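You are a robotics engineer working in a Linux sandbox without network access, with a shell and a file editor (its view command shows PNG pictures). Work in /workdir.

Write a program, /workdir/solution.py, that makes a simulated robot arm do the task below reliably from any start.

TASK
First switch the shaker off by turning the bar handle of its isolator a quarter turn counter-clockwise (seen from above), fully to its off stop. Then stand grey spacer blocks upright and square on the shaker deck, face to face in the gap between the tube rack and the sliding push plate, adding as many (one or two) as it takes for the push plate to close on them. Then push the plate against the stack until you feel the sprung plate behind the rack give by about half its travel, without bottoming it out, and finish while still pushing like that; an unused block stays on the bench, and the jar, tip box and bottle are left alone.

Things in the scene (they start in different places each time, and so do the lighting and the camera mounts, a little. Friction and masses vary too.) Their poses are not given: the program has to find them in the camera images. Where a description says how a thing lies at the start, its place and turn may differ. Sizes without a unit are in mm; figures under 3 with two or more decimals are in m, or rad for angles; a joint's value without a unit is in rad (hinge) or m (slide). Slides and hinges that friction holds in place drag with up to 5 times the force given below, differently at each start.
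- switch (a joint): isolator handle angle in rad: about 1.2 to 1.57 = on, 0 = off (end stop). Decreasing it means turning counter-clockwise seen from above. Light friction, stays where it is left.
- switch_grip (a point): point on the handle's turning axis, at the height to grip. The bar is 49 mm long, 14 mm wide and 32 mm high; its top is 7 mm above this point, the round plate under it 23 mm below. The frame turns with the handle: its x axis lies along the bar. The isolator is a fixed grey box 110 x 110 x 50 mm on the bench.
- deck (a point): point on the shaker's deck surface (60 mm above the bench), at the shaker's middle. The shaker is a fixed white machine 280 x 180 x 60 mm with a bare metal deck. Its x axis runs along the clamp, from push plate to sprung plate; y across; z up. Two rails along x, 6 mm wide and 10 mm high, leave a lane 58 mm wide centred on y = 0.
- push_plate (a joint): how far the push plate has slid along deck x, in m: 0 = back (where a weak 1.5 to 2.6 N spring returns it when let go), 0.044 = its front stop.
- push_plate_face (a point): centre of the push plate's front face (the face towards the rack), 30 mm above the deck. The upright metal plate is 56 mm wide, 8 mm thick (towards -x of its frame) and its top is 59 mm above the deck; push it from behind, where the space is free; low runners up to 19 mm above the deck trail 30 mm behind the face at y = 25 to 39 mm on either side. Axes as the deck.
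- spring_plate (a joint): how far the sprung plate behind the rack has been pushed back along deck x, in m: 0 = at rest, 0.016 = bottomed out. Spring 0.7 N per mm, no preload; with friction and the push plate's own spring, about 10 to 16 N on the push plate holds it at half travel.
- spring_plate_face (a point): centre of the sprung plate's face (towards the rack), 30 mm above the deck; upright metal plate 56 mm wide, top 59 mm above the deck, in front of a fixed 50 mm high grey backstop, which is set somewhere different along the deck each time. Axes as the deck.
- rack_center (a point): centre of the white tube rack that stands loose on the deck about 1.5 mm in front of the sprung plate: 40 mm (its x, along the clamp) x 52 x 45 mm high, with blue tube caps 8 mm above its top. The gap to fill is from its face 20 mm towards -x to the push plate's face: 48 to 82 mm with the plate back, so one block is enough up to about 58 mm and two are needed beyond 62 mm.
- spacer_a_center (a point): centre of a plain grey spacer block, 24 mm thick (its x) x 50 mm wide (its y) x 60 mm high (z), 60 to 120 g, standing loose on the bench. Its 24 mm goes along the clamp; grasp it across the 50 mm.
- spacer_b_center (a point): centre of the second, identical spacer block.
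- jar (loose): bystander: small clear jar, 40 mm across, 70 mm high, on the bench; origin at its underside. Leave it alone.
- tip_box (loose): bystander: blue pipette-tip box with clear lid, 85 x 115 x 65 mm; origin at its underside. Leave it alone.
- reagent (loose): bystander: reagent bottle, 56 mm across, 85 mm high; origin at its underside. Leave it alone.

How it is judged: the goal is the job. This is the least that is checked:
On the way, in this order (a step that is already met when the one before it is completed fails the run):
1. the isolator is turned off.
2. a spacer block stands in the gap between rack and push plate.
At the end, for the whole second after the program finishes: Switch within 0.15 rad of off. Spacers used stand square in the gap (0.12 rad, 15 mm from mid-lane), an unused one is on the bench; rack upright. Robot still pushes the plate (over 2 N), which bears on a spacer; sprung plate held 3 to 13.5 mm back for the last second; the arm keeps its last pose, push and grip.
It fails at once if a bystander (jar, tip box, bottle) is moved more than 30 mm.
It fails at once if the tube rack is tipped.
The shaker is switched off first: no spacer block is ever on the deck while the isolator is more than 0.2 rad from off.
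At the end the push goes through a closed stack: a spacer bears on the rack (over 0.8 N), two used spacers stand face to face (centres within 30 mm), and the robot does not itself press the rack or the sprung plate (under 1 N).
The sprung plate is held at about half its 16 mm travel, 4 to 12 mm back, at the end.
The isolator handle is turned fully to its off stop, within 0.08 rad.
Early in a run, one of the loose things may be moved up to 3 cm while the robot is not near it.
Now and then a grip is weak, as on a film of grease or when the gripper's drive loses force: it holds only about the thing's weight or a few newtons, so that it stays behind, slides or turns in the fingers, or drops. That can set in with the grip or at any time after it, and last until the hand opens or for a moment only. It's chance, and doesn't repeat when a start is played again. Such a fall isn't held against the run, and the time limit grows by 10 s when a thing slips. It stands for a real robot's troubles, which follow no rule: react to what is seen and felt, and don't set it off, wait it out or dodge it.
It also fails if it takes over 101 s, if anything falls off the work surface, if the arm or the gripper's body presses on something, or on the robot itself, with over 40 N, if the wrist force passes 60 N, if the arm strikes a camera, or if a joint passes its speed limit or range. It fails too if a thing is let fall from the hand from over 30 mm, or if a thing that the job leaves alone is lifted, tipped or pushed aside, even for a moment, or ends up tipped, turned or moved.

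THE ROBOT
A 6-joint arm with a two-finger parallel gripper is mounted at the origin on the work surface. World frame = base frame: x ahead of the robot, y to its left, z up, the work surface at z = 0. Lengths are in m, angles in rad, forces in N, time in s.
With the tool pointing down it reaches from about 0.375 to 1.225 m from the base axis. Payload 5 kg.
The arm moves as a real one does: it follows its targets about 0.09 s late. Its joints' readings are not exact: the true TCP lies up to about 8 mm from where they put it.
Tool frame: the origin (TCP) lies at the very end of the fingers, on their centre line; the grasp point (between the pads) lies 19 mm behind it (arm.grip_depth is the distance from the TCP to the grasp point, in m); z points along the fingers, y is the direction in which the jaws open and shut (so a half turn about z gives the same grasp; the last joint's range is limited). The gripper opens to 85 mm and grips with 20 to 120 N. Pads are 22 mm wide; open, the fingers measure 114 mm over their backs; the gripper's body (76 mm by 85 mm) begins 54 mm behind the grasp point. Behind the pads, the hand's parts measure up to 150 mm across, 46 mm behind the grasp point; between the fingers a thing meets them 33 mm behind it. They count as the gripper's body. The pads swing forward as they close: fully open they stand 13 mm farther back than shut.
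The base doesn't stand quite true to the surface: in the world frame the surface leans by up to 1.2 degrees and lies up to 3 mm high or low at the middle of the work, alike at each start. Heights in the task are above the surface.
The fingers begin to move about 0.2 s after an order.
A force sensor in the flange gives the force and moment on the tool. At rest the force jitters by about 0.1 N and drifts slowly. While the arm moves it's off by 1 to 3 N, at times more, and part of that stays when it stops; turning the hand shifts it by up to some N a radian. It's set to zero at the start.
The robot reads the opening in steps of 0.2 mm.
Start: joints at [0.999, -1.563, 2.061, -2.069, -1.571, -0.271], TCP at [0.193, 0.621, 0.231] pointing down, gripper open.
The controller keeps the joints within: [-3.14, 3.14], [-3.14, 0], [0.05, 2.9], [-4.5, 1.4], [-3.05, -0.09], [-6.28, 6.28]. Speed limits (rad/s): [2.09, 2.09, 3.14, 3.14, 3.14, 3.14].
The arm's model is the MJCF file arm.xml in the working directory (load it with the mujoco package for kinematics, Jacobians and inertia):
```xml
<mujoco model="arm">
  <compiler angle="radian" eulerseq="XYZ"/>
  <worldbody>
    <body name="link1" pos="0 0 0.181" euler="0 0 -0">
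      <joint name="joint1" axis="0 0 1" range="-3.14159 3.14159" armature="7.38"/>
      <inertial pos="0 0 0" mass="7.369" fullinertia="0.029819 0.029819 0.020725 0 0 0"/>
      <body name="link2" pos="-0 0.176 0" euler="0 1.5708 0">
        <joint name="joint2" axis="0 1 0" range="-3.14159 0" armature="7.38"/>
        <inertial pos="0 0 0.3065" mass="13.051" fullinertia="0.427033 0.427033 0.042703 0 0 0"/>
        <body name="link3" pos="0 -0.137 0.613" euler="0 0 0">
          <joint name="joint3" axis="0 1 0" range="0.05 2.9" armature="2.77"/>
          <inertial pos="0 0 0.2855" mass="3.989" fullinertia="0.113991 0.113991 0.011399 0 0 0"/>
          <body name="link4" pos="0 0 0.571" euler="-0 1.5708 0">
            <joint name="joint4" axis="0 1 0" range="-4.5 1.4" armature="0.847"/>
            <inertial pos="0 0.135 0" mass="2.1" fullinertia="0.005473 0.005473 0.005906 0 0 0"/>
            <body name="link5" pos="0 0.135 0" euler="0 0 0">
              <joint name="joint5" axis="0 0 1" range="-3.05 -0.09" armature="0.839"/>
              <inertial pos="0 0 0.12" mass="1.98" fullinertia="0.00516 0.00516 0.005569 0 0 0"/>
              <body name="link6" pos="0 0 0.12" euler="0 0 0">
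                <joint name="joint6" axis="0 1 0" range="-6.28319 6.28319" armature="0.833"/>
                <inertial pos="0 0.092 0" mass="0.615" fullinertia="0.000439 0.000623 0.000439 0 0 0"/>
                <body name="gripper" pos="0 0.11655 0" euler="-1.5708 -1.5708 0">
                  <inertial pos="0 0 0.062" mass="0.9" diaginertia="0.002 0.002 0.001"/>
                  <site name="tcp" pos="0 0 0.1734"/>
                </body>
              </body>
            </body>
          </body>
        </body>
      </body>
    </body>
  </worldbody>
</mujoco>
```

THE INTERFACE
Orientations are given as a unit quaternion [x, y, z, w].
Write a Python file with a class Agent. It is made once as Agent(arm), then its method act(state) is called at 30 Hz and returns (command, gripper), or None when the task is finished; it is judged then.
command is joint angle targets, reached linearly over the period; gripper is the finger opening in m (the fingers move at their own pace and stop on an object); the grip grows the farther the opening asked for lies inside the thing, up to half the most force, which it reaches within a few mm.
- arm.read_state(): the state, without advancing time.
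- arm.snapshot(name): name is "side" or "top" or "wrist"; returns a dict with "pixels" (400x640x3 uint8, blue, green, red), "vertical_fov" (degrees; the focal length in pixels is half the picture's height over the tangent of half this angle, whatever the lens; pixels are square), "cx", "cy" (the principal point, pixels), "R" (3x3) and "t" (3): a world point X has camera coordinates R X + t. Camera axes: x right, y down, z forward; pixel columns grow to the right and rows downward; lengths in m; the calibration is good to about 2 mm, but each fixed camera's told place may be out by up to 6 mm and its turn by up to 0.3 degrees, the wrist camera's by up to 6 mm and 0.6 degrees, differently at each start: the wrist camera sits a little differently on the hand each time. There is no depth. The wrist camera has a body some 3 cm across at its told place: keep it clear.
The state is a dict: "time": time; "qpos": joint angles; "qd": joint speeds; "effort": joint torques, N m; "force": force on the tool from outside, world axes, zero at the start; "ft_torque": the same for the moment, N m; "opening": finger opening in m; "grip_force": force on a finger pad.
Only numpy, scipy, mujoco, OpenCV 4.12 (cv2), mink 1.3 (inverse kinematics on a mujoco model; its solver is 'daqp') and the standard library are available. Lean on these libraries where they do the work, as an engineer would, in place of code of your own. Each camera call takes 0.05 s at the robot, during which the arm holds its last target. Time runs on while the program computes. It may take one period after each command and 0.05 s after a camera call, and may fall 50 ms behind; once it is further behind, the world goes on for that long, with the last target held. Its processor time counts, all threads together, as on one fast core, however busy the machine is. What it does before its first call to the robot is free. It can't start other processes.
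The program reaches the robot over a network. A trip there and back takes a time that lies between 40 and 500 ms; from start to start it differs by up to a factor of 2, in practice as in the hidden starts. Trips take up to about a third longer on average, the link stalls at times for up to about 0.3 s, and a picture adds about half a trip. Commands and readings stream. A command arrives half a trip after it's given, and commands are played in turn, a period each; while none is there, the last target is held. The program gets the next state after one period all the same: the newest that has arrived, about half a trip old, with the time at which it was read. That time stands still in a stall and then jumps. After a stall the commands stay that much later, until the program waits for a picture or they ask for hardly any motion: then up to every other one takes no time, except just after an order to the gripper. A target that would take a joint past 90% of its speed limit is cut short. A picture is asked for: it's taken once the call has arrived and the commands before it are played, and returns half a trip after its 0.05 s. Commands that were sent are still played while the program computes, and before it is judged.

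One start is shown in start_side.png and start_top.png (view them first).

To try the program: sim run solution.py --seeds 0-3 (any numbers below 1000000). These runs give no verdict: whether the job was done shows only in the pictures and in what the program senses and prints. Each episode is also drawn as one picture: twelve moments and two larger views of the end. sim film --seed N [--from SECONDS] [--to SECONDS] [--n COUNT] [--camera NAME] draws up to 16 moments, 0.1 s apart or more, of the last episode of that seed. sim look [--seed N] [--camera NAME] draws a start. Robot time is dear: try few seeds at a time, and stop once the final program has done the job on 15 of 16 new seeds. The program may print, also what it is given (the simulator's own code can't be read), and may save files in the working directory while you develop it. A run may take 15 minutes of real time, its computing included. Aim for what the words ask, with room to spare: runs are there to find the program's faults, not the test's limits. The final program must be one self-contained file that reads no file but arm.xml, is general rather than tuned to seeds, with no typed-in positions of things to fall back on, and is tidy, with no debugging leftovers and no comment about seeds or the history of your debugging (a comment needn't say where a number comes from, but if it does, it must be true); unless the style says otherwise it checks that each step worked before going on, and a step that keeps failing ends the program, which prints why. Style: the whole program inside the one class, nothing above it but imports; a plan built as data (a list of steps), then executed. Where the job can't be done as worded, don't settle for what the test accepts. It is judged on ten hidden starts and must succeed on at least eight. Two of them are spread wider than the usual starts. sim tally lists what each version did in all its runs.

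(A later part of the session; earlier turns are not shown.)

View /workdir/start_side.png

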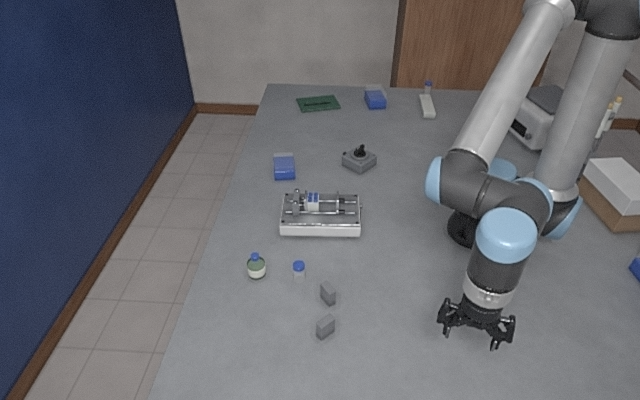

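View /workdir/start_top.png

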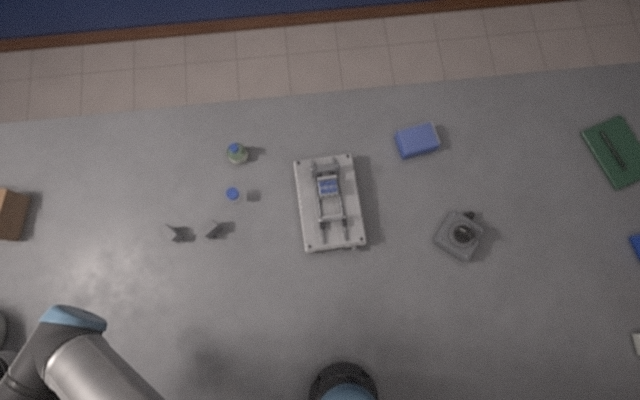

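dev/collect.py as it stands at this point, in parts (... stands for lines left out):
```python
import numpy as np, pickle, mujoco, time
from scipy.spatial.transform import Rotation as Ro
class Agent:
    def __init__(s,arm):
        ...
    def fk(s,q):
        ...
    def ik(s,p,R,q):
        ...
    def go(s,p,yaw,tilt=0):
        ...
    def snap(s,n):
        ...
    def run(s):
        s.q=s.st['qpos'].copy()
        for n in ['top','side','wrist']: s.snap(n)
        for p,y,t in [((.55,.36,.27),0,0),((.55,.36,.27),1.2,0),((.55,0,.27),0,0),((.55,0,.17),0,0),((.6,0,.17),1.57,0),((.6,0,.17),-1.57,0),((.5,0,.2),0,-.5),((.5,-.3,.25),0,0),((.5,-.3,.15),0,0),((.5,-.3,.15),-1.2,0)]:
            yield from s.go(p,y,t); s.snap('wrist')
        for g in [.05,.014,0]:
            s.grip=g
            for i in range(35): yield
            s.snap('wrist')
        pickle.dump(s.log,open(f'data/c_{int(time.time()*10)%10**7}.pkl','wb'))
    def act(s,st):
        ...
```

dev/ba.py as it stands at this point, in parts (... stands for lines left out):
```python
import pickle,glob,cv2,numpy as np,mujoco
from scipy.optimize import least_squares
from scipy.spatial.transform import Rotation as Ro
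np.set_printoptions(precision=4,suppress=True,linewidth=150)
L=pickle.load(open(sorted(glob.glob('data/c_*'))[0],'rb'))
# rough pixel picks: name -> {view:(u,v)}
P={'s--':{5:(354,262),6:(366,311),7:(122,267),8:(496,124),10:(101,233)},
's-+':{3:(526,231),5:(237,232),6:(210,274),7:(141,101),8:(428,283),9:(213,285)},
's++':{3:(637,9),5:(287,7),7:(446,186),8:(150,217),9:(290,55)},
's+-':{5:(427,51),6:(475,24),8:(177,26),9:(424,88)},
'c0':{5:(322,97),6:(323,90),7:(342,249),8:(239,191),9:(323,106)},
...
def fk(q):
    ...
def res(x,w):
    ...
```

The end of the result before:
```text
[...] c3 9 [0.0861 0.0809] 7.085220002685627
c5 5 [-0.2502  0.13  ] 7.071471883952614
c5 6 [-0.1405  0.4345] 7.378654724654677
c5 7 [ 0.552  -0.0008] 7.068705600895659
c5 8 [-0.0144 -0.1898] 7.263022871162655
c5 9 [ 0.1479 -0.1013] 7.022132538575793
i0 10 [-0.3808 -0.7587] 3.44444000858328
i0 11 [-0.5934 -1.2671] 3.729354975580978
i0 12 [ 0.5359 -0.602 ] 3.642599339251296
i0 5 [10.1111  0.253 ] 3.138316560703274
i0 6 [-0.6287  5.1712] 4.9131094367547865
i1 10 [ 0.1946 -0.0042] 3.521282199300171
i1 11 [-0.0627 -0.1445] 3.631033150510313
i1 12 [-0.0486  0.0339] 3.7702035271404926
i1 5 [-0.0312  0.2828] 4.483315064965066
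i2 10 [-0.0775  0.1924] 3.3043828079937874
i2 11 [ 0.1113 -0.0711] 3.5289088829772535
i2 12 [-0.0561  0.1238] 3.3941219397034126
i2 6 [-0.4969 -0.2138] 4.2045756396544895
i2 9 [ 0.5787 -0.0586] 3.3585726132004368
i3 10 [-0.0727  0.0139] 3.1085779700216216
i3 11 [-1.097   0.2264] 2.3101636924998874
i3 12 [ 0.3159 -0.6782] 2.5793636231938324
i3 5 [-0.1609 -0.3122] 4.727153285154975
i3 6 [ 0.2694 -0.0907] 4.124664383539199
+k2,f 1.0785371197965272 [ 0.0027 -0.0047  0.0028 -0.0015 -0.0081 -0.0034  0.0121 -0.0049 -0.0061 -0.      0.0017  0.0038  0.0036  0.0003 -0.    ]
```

```bash
cd /workdir; for s in $(seq 0 11); do p=$(sim look --seed $s --camera wrist | awk '{print $2}'); cp $p looks/wrist_$s.png; done
python -c "
import cv2,numpy as np
ims=[]
for i in range(8):
  a=cv2.imread(f'looks/wrist_{i}.png'); a=np.hstack([a[225:345,90:215],a[225:345,340:440]]); a=(255*(a/255.)**.6).astype('uint8'); ims.append(cv2.resize(a,None,fx=3.4,fy=3.4,interpolation=cv2.INTER_CUBIC))
cv2.imwrite('dev/a.png',np.vstack([np.hstack(ims[2*r:2*r+2]) for r in range(4)]))
ims=[cv2.resize(cv2.imread(f'looks/side_{i}.png')[120:400,190:450],None,fx=1.5,fy=1.5,interpolation=cv2.INTER_CUBIC) for i in range(12)]
cv2.imwrite('dev/b.png',np.vstack([np.hstack(ims[4*r:4*r+4]) for r in range(3)]))
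"
```

View /workdir/dev/a.png

View /workdir/dev/b.png

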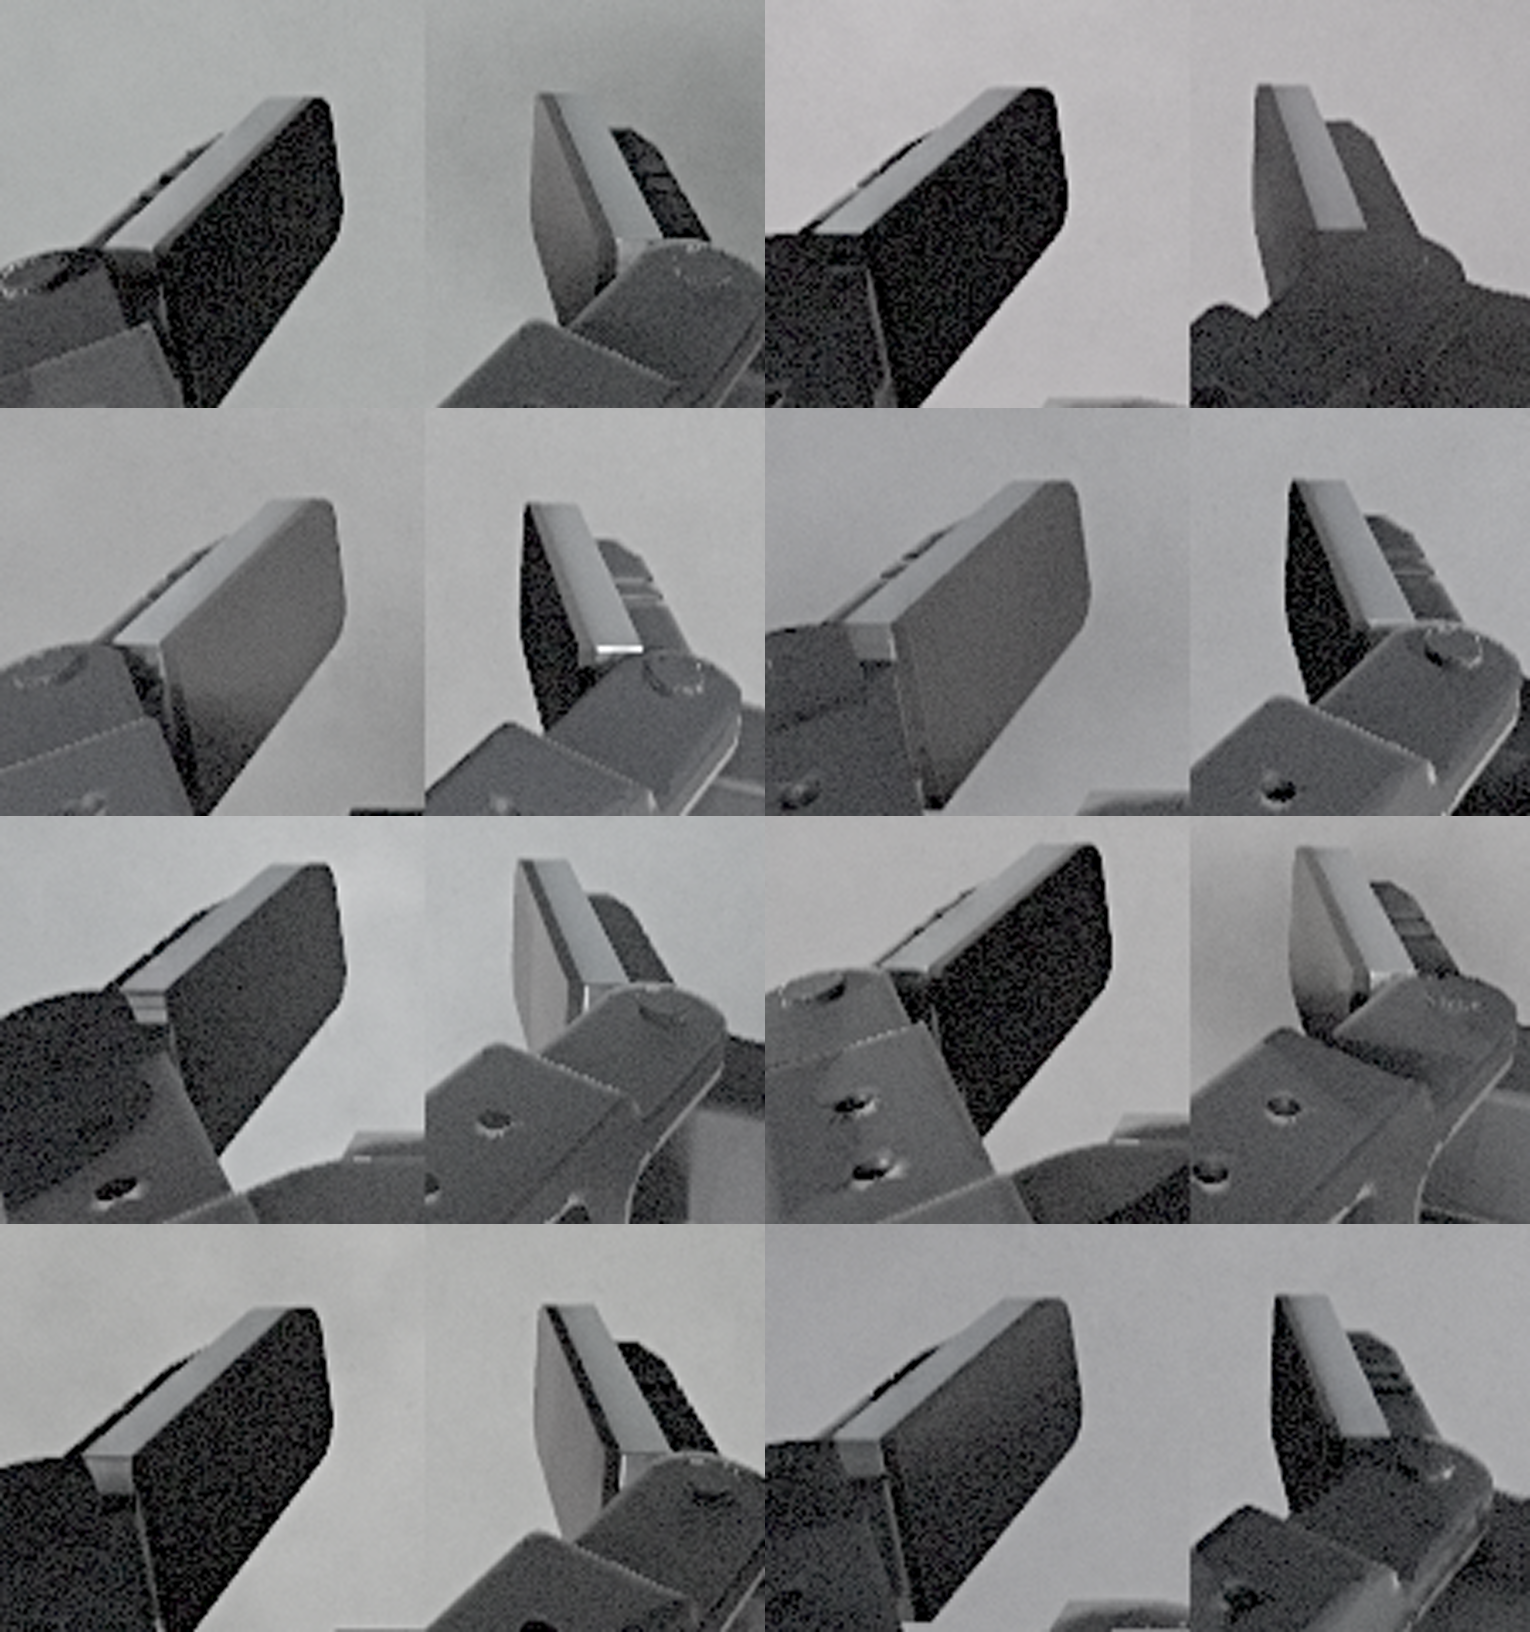

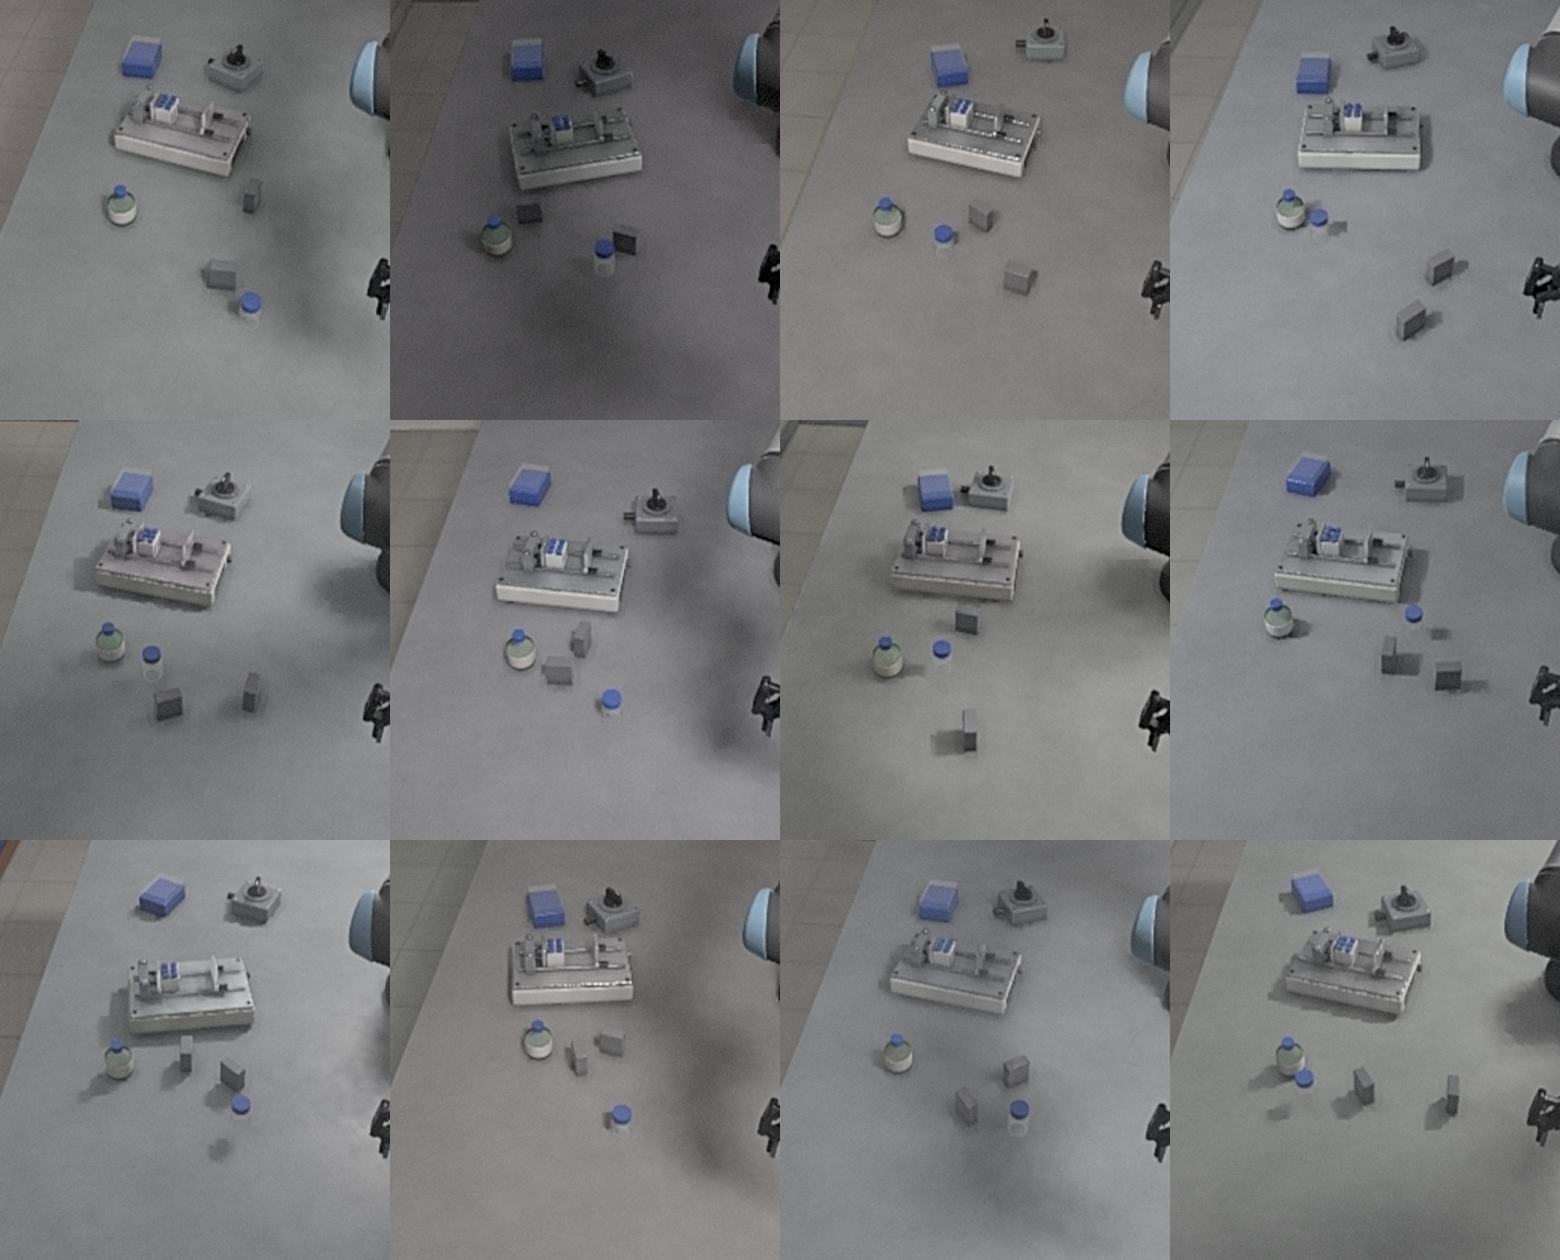

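```bash
cd /workdir; mv data/c_*.pkl data/full0.pkl; sed -i "s#sorted(glob.glob('data/c_\*'))\[0\]#'data/full0.pkl'#" dev/ba.py
python - <<'E'
s=open('dev/collect.py').read()
a=s.index("        for p,y,t in"); b=s.index("        pickle.dump")
s=s[:a]+"""        for p,y,t in [((.48,.33,.30),1.3,0),((.58,-.05,.19),1.3,0),((.53,0,.24),0,0),((.47,-.35,.22),-.3,0)]:
            yield from s.go(p,y,t); s.snap('wrist')
        fn=f'data/c_{time.time_ns()%10**9}.pkl'; print(fn); pickle.dump(s.log,open(fn,'wb'))
"""+s[s.index("    def act"):]
open('dev/collect.py','w').write(s)
E
sim run dev/collect.py --seeds 1-8 | tee dev/out.txt
python - <<'E'
import re,os
for s,f in re.findall(r'seed (\d+): ran.*?(data/c_\d+.pkl)',open('dev/out.txt').read(),re.S): os.rename(f,f'data/s{s}.pkl')
import pickle,cv2,numpy as np
rows=[np.hstack([cv2.resize(c['pixels'],None,fx=.7,fy=.7,interpolation=cv2.INTER_AREA) for c in pickle.load(open(f'data/s{s}.pkl','rb'))[3:]]) for s in range(1,7)]
cv2.imwrite('dev/a.png',np.vstack(rows))
E
```

View /workdir/dev/a.png

```text
seed 1: ran (8.41 s)
  peaks (forces smoothed over 0.04 s; joint_speed as a share of its limit): {'wrist_N': 4.02, 'joint_speed': 0.62}
  printed:
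    data/c_491777667.pkl
seed 2: ran (8.48 s)
  peaks (forces smoothed over 0.04 s; joint_speed as a share of its limit): {'wrist_N': 4.02, 'joint_speed': 0.62}
  printed:
    data/c_342378041.pkl
seed 3: ran (8.82 s)
  peaks (forces smoothed over 0.04 s; joint_speed as a share of its limit): {'wrist_N': 4.02, 'joint_speed': 0.61}
  printed:
    data/c_551198825.pkl
seed 4: ran (8.63 s)
  peaks (forces smoothed over 0.04 s; joint_speed as a share of its limit): {'wrist_N': 7.73, 'joint_speed': 0.61}
  printed:
    data/c_375885981.pkl
seed 5: ran (9.1 s)
  peaks (forces smoothed over 0.04 s; joint_speed as a share of its limit): {'wrist_N': 4.02, 'joint_speed': 0.62}
  printed:
    data/c_673109123.pkl
seed 6: ran (8.92 s)
  peaks (forces smoothed over 0.04 s; joint_speed as a share of its limit): {'wrist_N': 6.57, 'joint_speed': 0.62}
  printed:
    data/c_546016495.pkl
seed 7: ran (8.68 s)
  peaks (forces smoothed over 0.04 s; joint_speed as a share of its limit): {'wrist_N': 8.42, 'joint_speed': 0.62}
  printed:
    data/c_541227022.pkl
seed 8: ran (8.73 s)
  peaks (forces smoothed over 0.04 s; joint_speed as a share of its limit): {'wrist_N': 4.0, 'joint_speed': 0.62}
  printed:
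    data/c_537236007.pkl
seed 1 drawn, picture: /workdir/pics/film_11_1.png
seed 2 drawn, picture: /workdir/pics/film_11_2.png
seed 3 drawn, picture: /workdir/pics/film_11_3.png
seed 4 drawn, picture: /workdir/pics/film_11_4.png
seed 5 drawn, picture: /workdir/pics/film_11_5.png
seed 6 drawn, picture: /workdir/pics/film_11_6.png
seed 7 drawn, picture: /workdir/pics/film_11_7.png
seed 8 drawn, picture: /workdir/pics/film_11_8.png
8 run
```

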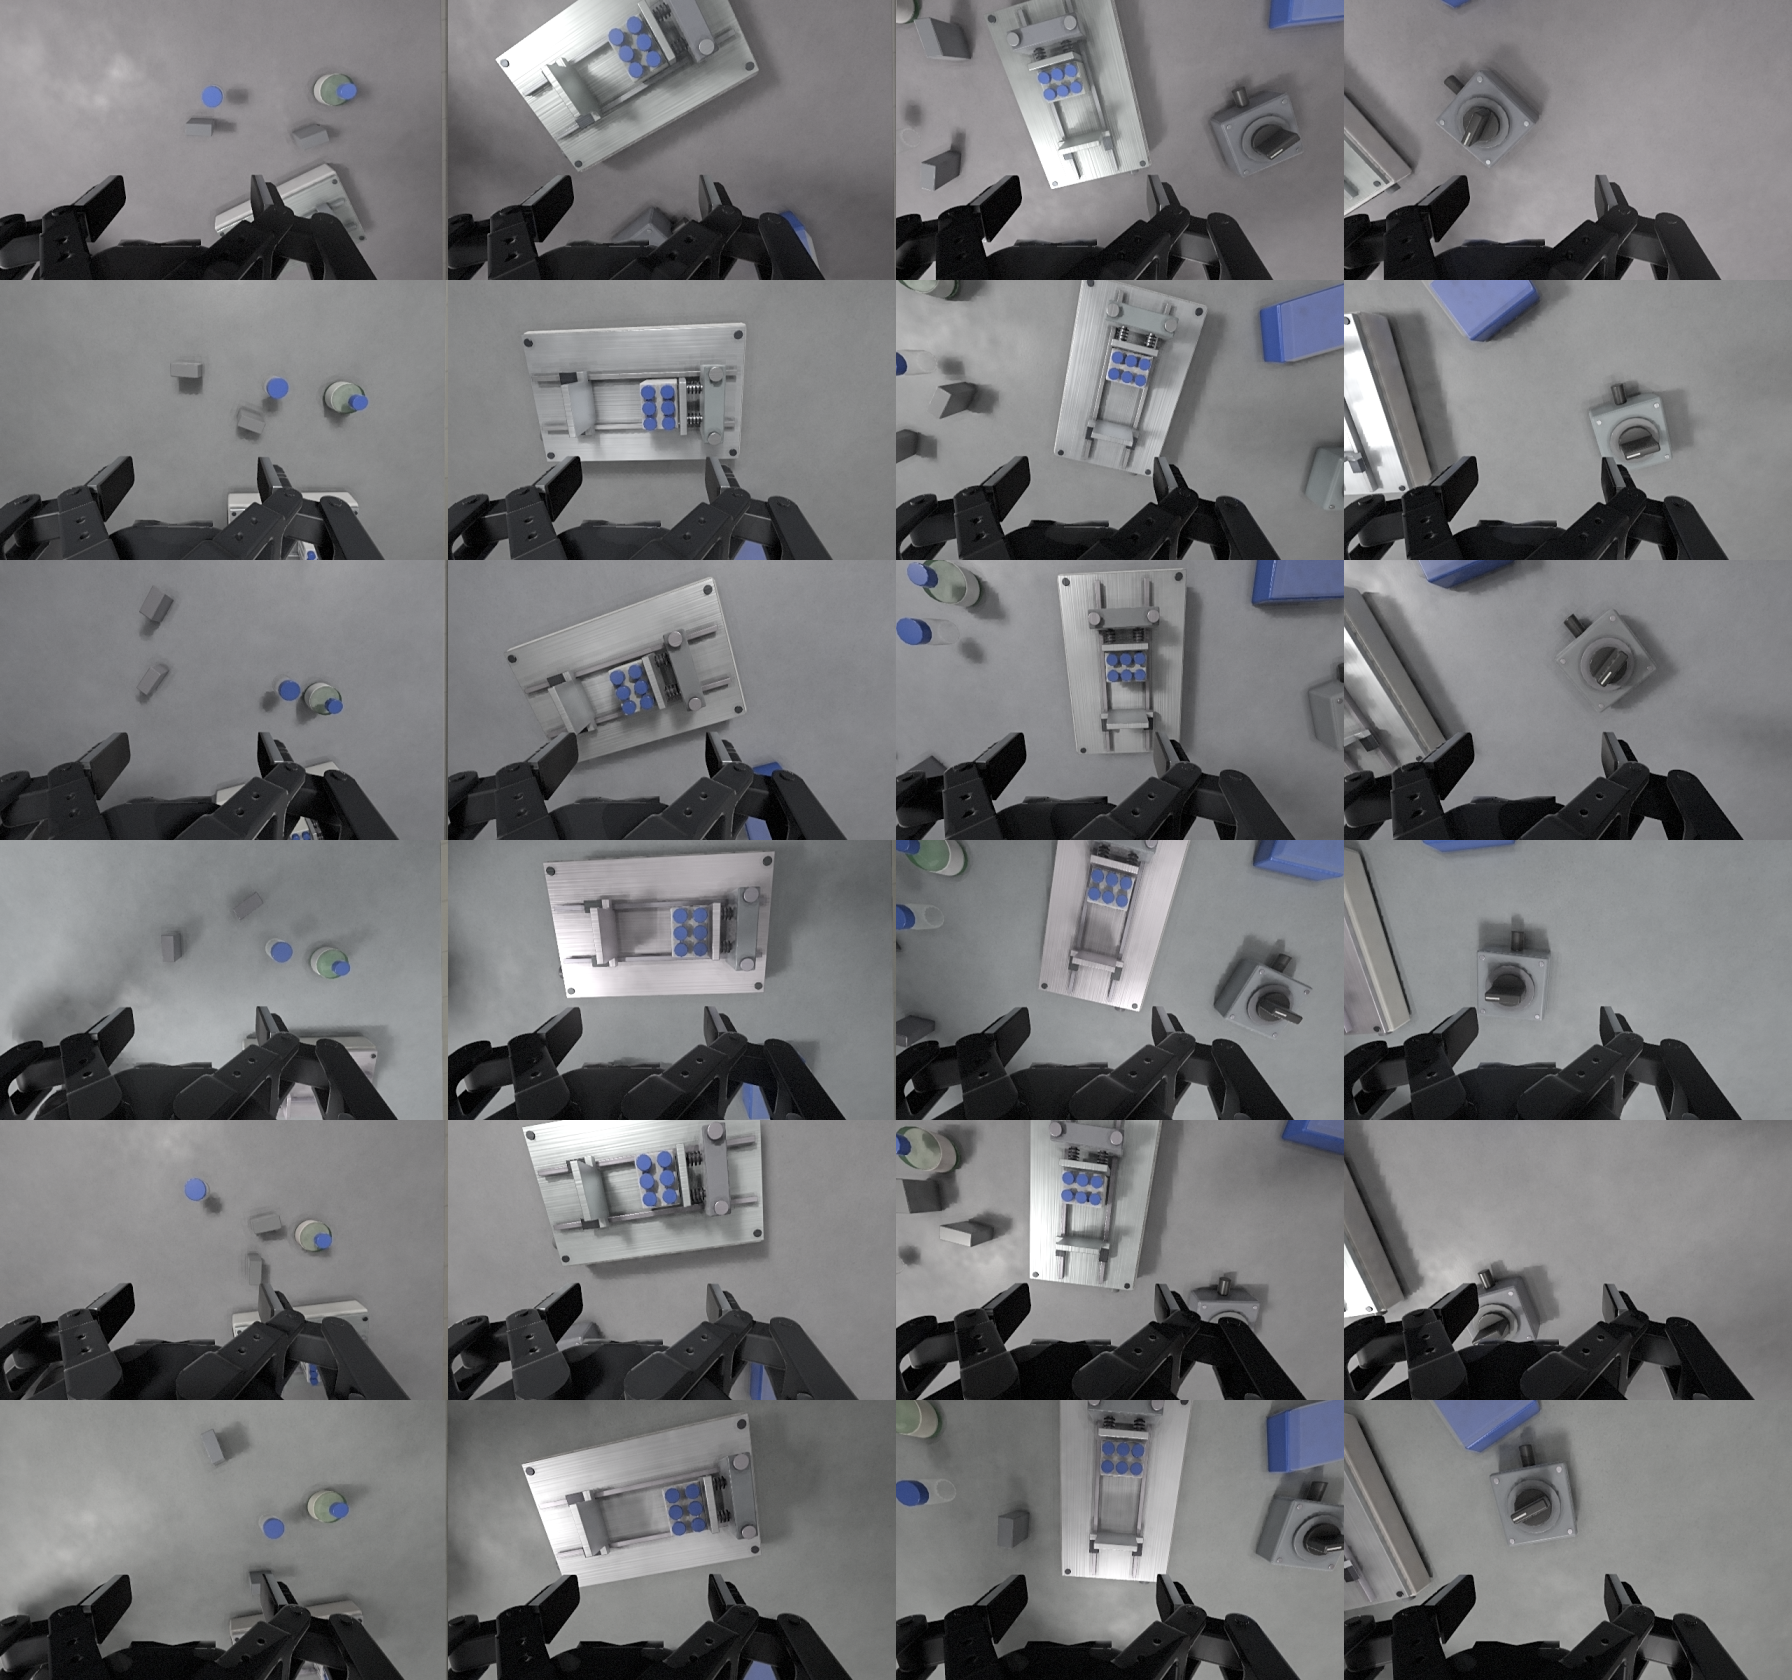

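```bash
cd /workdir; cat > dev/vis.py <<'E'
import pickle,cv2,numpy as np,mujoco,time,itertools
from scipy.optimize import least_squares,minimize
from scipy.spatial.transform import Rotation
np.set_printoptions(precision=4,suppress=True,linewidth=170)
rng=np.random.default_rng(0)
def frame(x=0,y=0,z=0,rx=0,ry=0,rz=0):
    v=np.stack(np.broadcast_arrays(x,y,z,rx,ry,rz),-1).astype(float)
    T=np.zeros(v.shape[:-1]+(4,4));T[...,3,3]=1;T[...,:3,3]=v[...,:3]
    T[...,:3,:3]=Rotation.from_rotvec(v[...,3:].reshape(-1,3)).as_matrix().reshape(v.shape[:-1]+(3,3));return T
def box(size,c=(0,0,0)):
    E=[];h=np.array(size)/2;I=np.eye(3)
    for a in range(3):
        for sb,sc in itertools.product((-1,1),repeat=2):
            n1,n2=sb*I[(a+1)%3],sc*I[(a+2)%3];m=c+(n1+n2)*h
            E.append([m-I[a]*h,m+I[a]*h,n1,n2])
    return np.array(E)
def outline(P,n=(0,0,1),closed=True):
    P=np.array(P,float);E=np.array([[a,b,n,n] for a,b in zip(P,np.roll(P,-1,0))]);return E if closed else E[:-1]
def ring(r,c=(0,0,0),n=8):
    a=np.arange(n)*2*np.pi/n;r=r/(1-(np.pi/n)**2/3)
    return outline(c+np.c_[r*np.cos(a),r*np.sin(a),0*a])
def rect(a,b,c=(0,0,0)): return outline(c+np.array([[a,b,0],[-a,b,0],[-a,-b,0],[a,-b,0]])/2)
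def view(c):
    f=200/np.tan(np.radians(c['vertical_fov'])/2);T=np.eye(4);T[:3,:3]=c['R'];T[:3,3]=c['t']
    v=dict(px=c['pixels'],K=np.array([[f,0,c['cx']],[0,f,c['cy']],[0,0,1]]),told=T,T=T,F={},name=c['name'],tool=None)
    if 'tcp' in c: v['tool']=np.eye(4);v['tool'][:3,:3]=c['tcp'][1];v['tool'][:3,3]=c['tcp'][0]
    return v
def field(v,blur):
    if blur not in v['F']:
        L=np.log(v['px'].astype(np.float32)+20)
        ch=[cv2.GaussianBlur(L.mean(2),(0,0),blur),2*cv2.GaussianBlur(L[...,1]-(L[...,0]+L[...,2])/2,(0,0),blur+.5)]
        G=np.dstack([cv2.Sobel(c,cv2.CV_32F,dx,1-dx,scale=1/8) for c in ch for dx in(1,0)])
        en=cv2.GaussianBlur((G*G).sum(2),(0,0),2*blur+1)
        v['F'][blur]=G/np.sqrt(en+(.012/blur)**2)[...,None]
    return v['F'][blur]
def project(v,X):
    Y=(X@v['T'][:3,:3].T+v['T'][:3,3])@v['K'].T;return Y[...,:2]/Y[...,2:]
def score(views,E,poses,blur=.8,K=6,edges=False):
    tot=0;u=((np.arange(K)+.5)/K).astype(np.float32)
    for v in views:
        M=(v['T']@poses)[:,:3].astype(np.float32);E=E.astype(np.float32)
        eye=-np.einsum('bij,bi->bj',M[:,:,:3],M[:,:,3])
        vis=((eye@E[:,2].T>(E[:,0]*E[:,2]).sum(1))|(eye@E[:,3].T>(E[:,0]*E[:,3]).sum(1)))
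        P=v['K'].astype(np.float32)@M
        Y=[P[:,:,:3]@E[:,k].T+P[:,:,3:] for k in(0,1)];a,b=[y[:,:2]/np.maximum(y[:,2:],1e-3) for y in Y];d=b-a
        ln=np.hypot(d[:,0],d[:,1])+1e-6
        U,V=[(a[:,k,:,None]+d[:,k,:,None]*u).reshape(len(M),-1) for k in(0,1)]
        g=cv2.remap(field(v,blur),U,V,cv2.INTER_LINEAR).reshape(len(M),-1,K,4).mean(2)
        nx,ny=d[:,1]/ln,-d[:,0]/ln
        s=np.hypot(g[...,0]*nx+g[...,1]*ny,g[...,2]*nx+g[...,3]*ny)-.5*np.abs(g[...,0]*ny-g[...,1]*nx)
        w=vis*np.sqrt(ln);tot=tot+(s*w).sum(1)/(w.sum(1)+1e-6)
    return tot/len(views)
def fit(views,E,T,spread,n=600,blurs=(2,2,2,.8,.8,.8,.8,.8)):
    spread=np.array(spread,float);x=rng.uniform(-1,1,(n,6))*spread;x[0]=0
    for b in blurs:
        s=score(views,E,T@frame(*x.T),b);o=np.argsort(-s)[:12];el=x[o]
        x=el[rng.integers(0,6,150)]+(el[rng.integers(0,12,150)]-el[rng.integers(0,12,150)])*.6+rng.normal(size=(150,6))*spread*.02;x[:6]=el[:6]
    return T@frame(*el[0]),s[o[0]]
def draw(v,E,T,k=3,im=None,col=(0,0,255)):
    if im is None: im=cv2.resize(v['px'],None,fx=k,fy=k,interpolation=cv2.INTER_CUBIC)
    eye=np.linalg.inv(v['T']@T)[:3,3]
    for a,b,n1,n2 in E:
        if max(n1@(eye-a),n2@(eye-a))>0:
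            p=((project(v,np.array([a,b])@T[:3,:3].T+T[:3,3])+.5)*k-.5)*16
            cv2.line(im,tuple(p[0].astype(int)),tuple(p[1].astype(int)),col,1,cv2.LINE_AA,4)
    return im
def crop(im,v,X,r,k=3,out=None):
    c=project(v,np.array(X))*k;o=cv2.getRectSubPix(im,(2*r,2*r),tuple(map(float,c)));return o if out is None else cv2.resize(o,(out,out),interpolation=cv2.INTER_AREA)
def ray(v,uv,z):
    Ti=np.linalg.inv(v['T']);d=np.c_[np.atleast_2d(uv),np.ones(len(np.atleast_2d(uv)))]@np.linalg.inv(v['K']).T@Ti[:3,:3].T
    return Ti[:3,3]+d*((z-Ti[2,3])/d[:,2])[:,None]
def load(s): return [view(c) for c in pickle.load(open(f'data/s{s}.pkl' if s else 'data/full0.pkl','rb'))]
def tile(ims,n):
    ims=ims+[0*ims[0]]*(-len(ims)%n);return np.vstack([np.hstack(ims[i:i+n]) for i in range(0,len(ims),n)])
E
cat > dev/t1.py <<'E'
from vis import *
V=load(0)
D=frame(.0031,-.0048,.0018)
W=V[5];mount=np.linalg.inv(W['told']@W['tool'])
m2=D@mount@np.linalg.inv(frame(rx=-.0005,ry=-.0078,rz=-.004))
for v in V[2:]: v['T']=np.linalg.inv(v['tool']@m2)
def free(views,mk,x0,st):
    x0=np.array(x0,float);st=np.array(st)
    for b in (1.5,.8,.8):
        def f(x):
            E,T=mk(x);return -score(views,E,T[None],b,K=12)[0]
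        o=minimize(f,x0,method='Nelder-Mead',options=dict(initial_simplex=np.vstack([x0,x0+np.diag(st)]),xatol=1e-5,fatol=1e-4,maxfev=3000));x0=o.x
    return x0,-o.fun
deck=frame(.5772,-.0236,.06)@frame(rz=-.2746)@frame(ry=-.015)
SC=[(a*.127,b*.075,.001) for a in(-1,1) for b in(-1,1)]
screws=np.vstack([ring(.005,c) for c in SC])
vs=V[5:10]
deck,s=fit(vs,screws,deck,[.002,.002,.002,.01,.01,.01]);print(deck,s)
x,s=free(vs,lambda x:(rect(x[0],x[1],(0,0,x[2])),deck),[.27,.166,0],[.002]*3);print('plate',x,s);Ep=rect(x[0],x[1],(0,0,x[2]))
mk=lambda x:(np.vstack([box((.008,.056,.048),(x[0]-.004,0,.035+x[1]))]+[rect(.022,.014,(x[0]-.019,b*.032,.019+x[1])) for b in(-1,1)]),deck)
xs=np.arange(-.09,-.03,.0005);ss=[score(vs,mk([a,0])[0],deck[None])[0] for a in xs]
x,s=free(vs,mk,[xs[np.argmax(ss)],0],[.001]*2);print('push',x,s);Eq=mk(x)[0]
mk=lambda x:(np.vstack([ring(x[4],(x[0]+a*x[5],x[1]+b*x[6],x[2])) for a in(-1,1) for b in(-1,0,1)]),deck@frame(rz=x[3]))
x,s=free(vs,mk,[.041,0,.053,0,.007,.01,.017],[.001,.001,.001,.01,.0005,.0005,.0005]);print('caps',x,s);Ec=mk(x)[0]
E=np.vstack([screws,Ep,Eq,Ec,box((.04,.052,.045),(x[0],x[1],.0225))])
ims=[crop(draw(v,E,deck),v,deck[:3,3],450,out=800) for v in (V[6],V[8])]
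vs=V[10:13]
iso=frame(.4618,-.2965,.05)@frame(rz=-.545)
x,s=free(vs,lambda x:(np.vstack([ring(x[5],(a*x[4],b*x[4],0)) for a in(-1,1) for b in(-1,1)]),iso@frame(x[0],x[1],x[2],rz=x[3])),[0,0,0,0,.044,.0035],[.001,.001,.001,.01,.001,.0005]);print('isoscrews',x,s)
iso=iso@frame(x[0],x[1],0,rz=x[3]);Es=np.vstack([ring(x[5],(a*x[4],b*x[4],x[2])) for a in(-1,1) for b in(-1,1)])
for r0,z0 in[(.036,.002),(.025,.006)]:
    x,s=free(vs,lambda x:(ring(x[0],(0,0,x[1]),16),iso),[r0,z0],[.001,.002]);print('ring',x,s);Es=np.vstack([Es,ring(x[0],(0,0,x[1]),16)])
x,s=free(vs,lambda x:(rect(x[0],x[0],(0,0,x[1])),iso),[.108,0],[.002,.002]);print('top',x,s);Es=np.vstack([Es,box((.11,.11,.05),(0,0,-.025))])
mk=lambda x:(box((x[0],x[1],.03),(0,0,x[2]-.015)),iso@frame(x[3],x[4],rz=x[5]))
x,s=free(vs,mk,[.049,.014,.038,0,0,1.75],[.002,.001,.002,.001,.001,.05]);print('bar',x,s);Eb,Tb=mk(x)
x,s=free(vs,lambda x:(rect(x[0],x[1],(x[2],0,x[3])),Tb),[.02,.003,.013,x[2]],[.002,.001,.002,.001]);print('mark',x,s);Eb=np.vstack([Eb,rect(x[0],x[1],(x[2],0,x[3]))])
ims+=[crop(draw(v,Eb,Tb,4,draw(v,Es,iso,4),(0,255,0)),v,iso[:3,3],400,4) for v in V[11:13]]
cv2.imwrite('dev/a.png',tile(ims,2))
# fingers
def pads(x):
    return np.vstack([outline([(.011,s*x[1],x[2]-.03),(.011,s*x[1],x[2]),(-.011,s*x[1],x[2]),(-.011,s*x[1],x[2]-.03)],(0,-s,0),False) for s in(-1,1)]+[outline([(.011,s*x[1],x[2]),(.011,s*(x[1]+.007),x[2])],(1,0,0),False) for s in(-1,1)])
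v=V[2];im=draw(v,pads([0,.0427,-.013]),v['tool'],5);cv2.imwrite('dev/b.png',im[1150:1800,400:2300])
E
PYTHONPATH=dev python dev/t1.py
```

View /workdir/dev/a.png

View /workdir/dev/b.png

```text
Traceback (most recent call last):
  File "/workdir/dev/t1.py", line 1, in <module>
    from vis import *
  File "/workdir/dev/vis.py", line 1, in <module>
    import pickle,cv2,numpy as np,mujoco,time,itertools
ModuleNotFoundError: No module named 'cv2'
```

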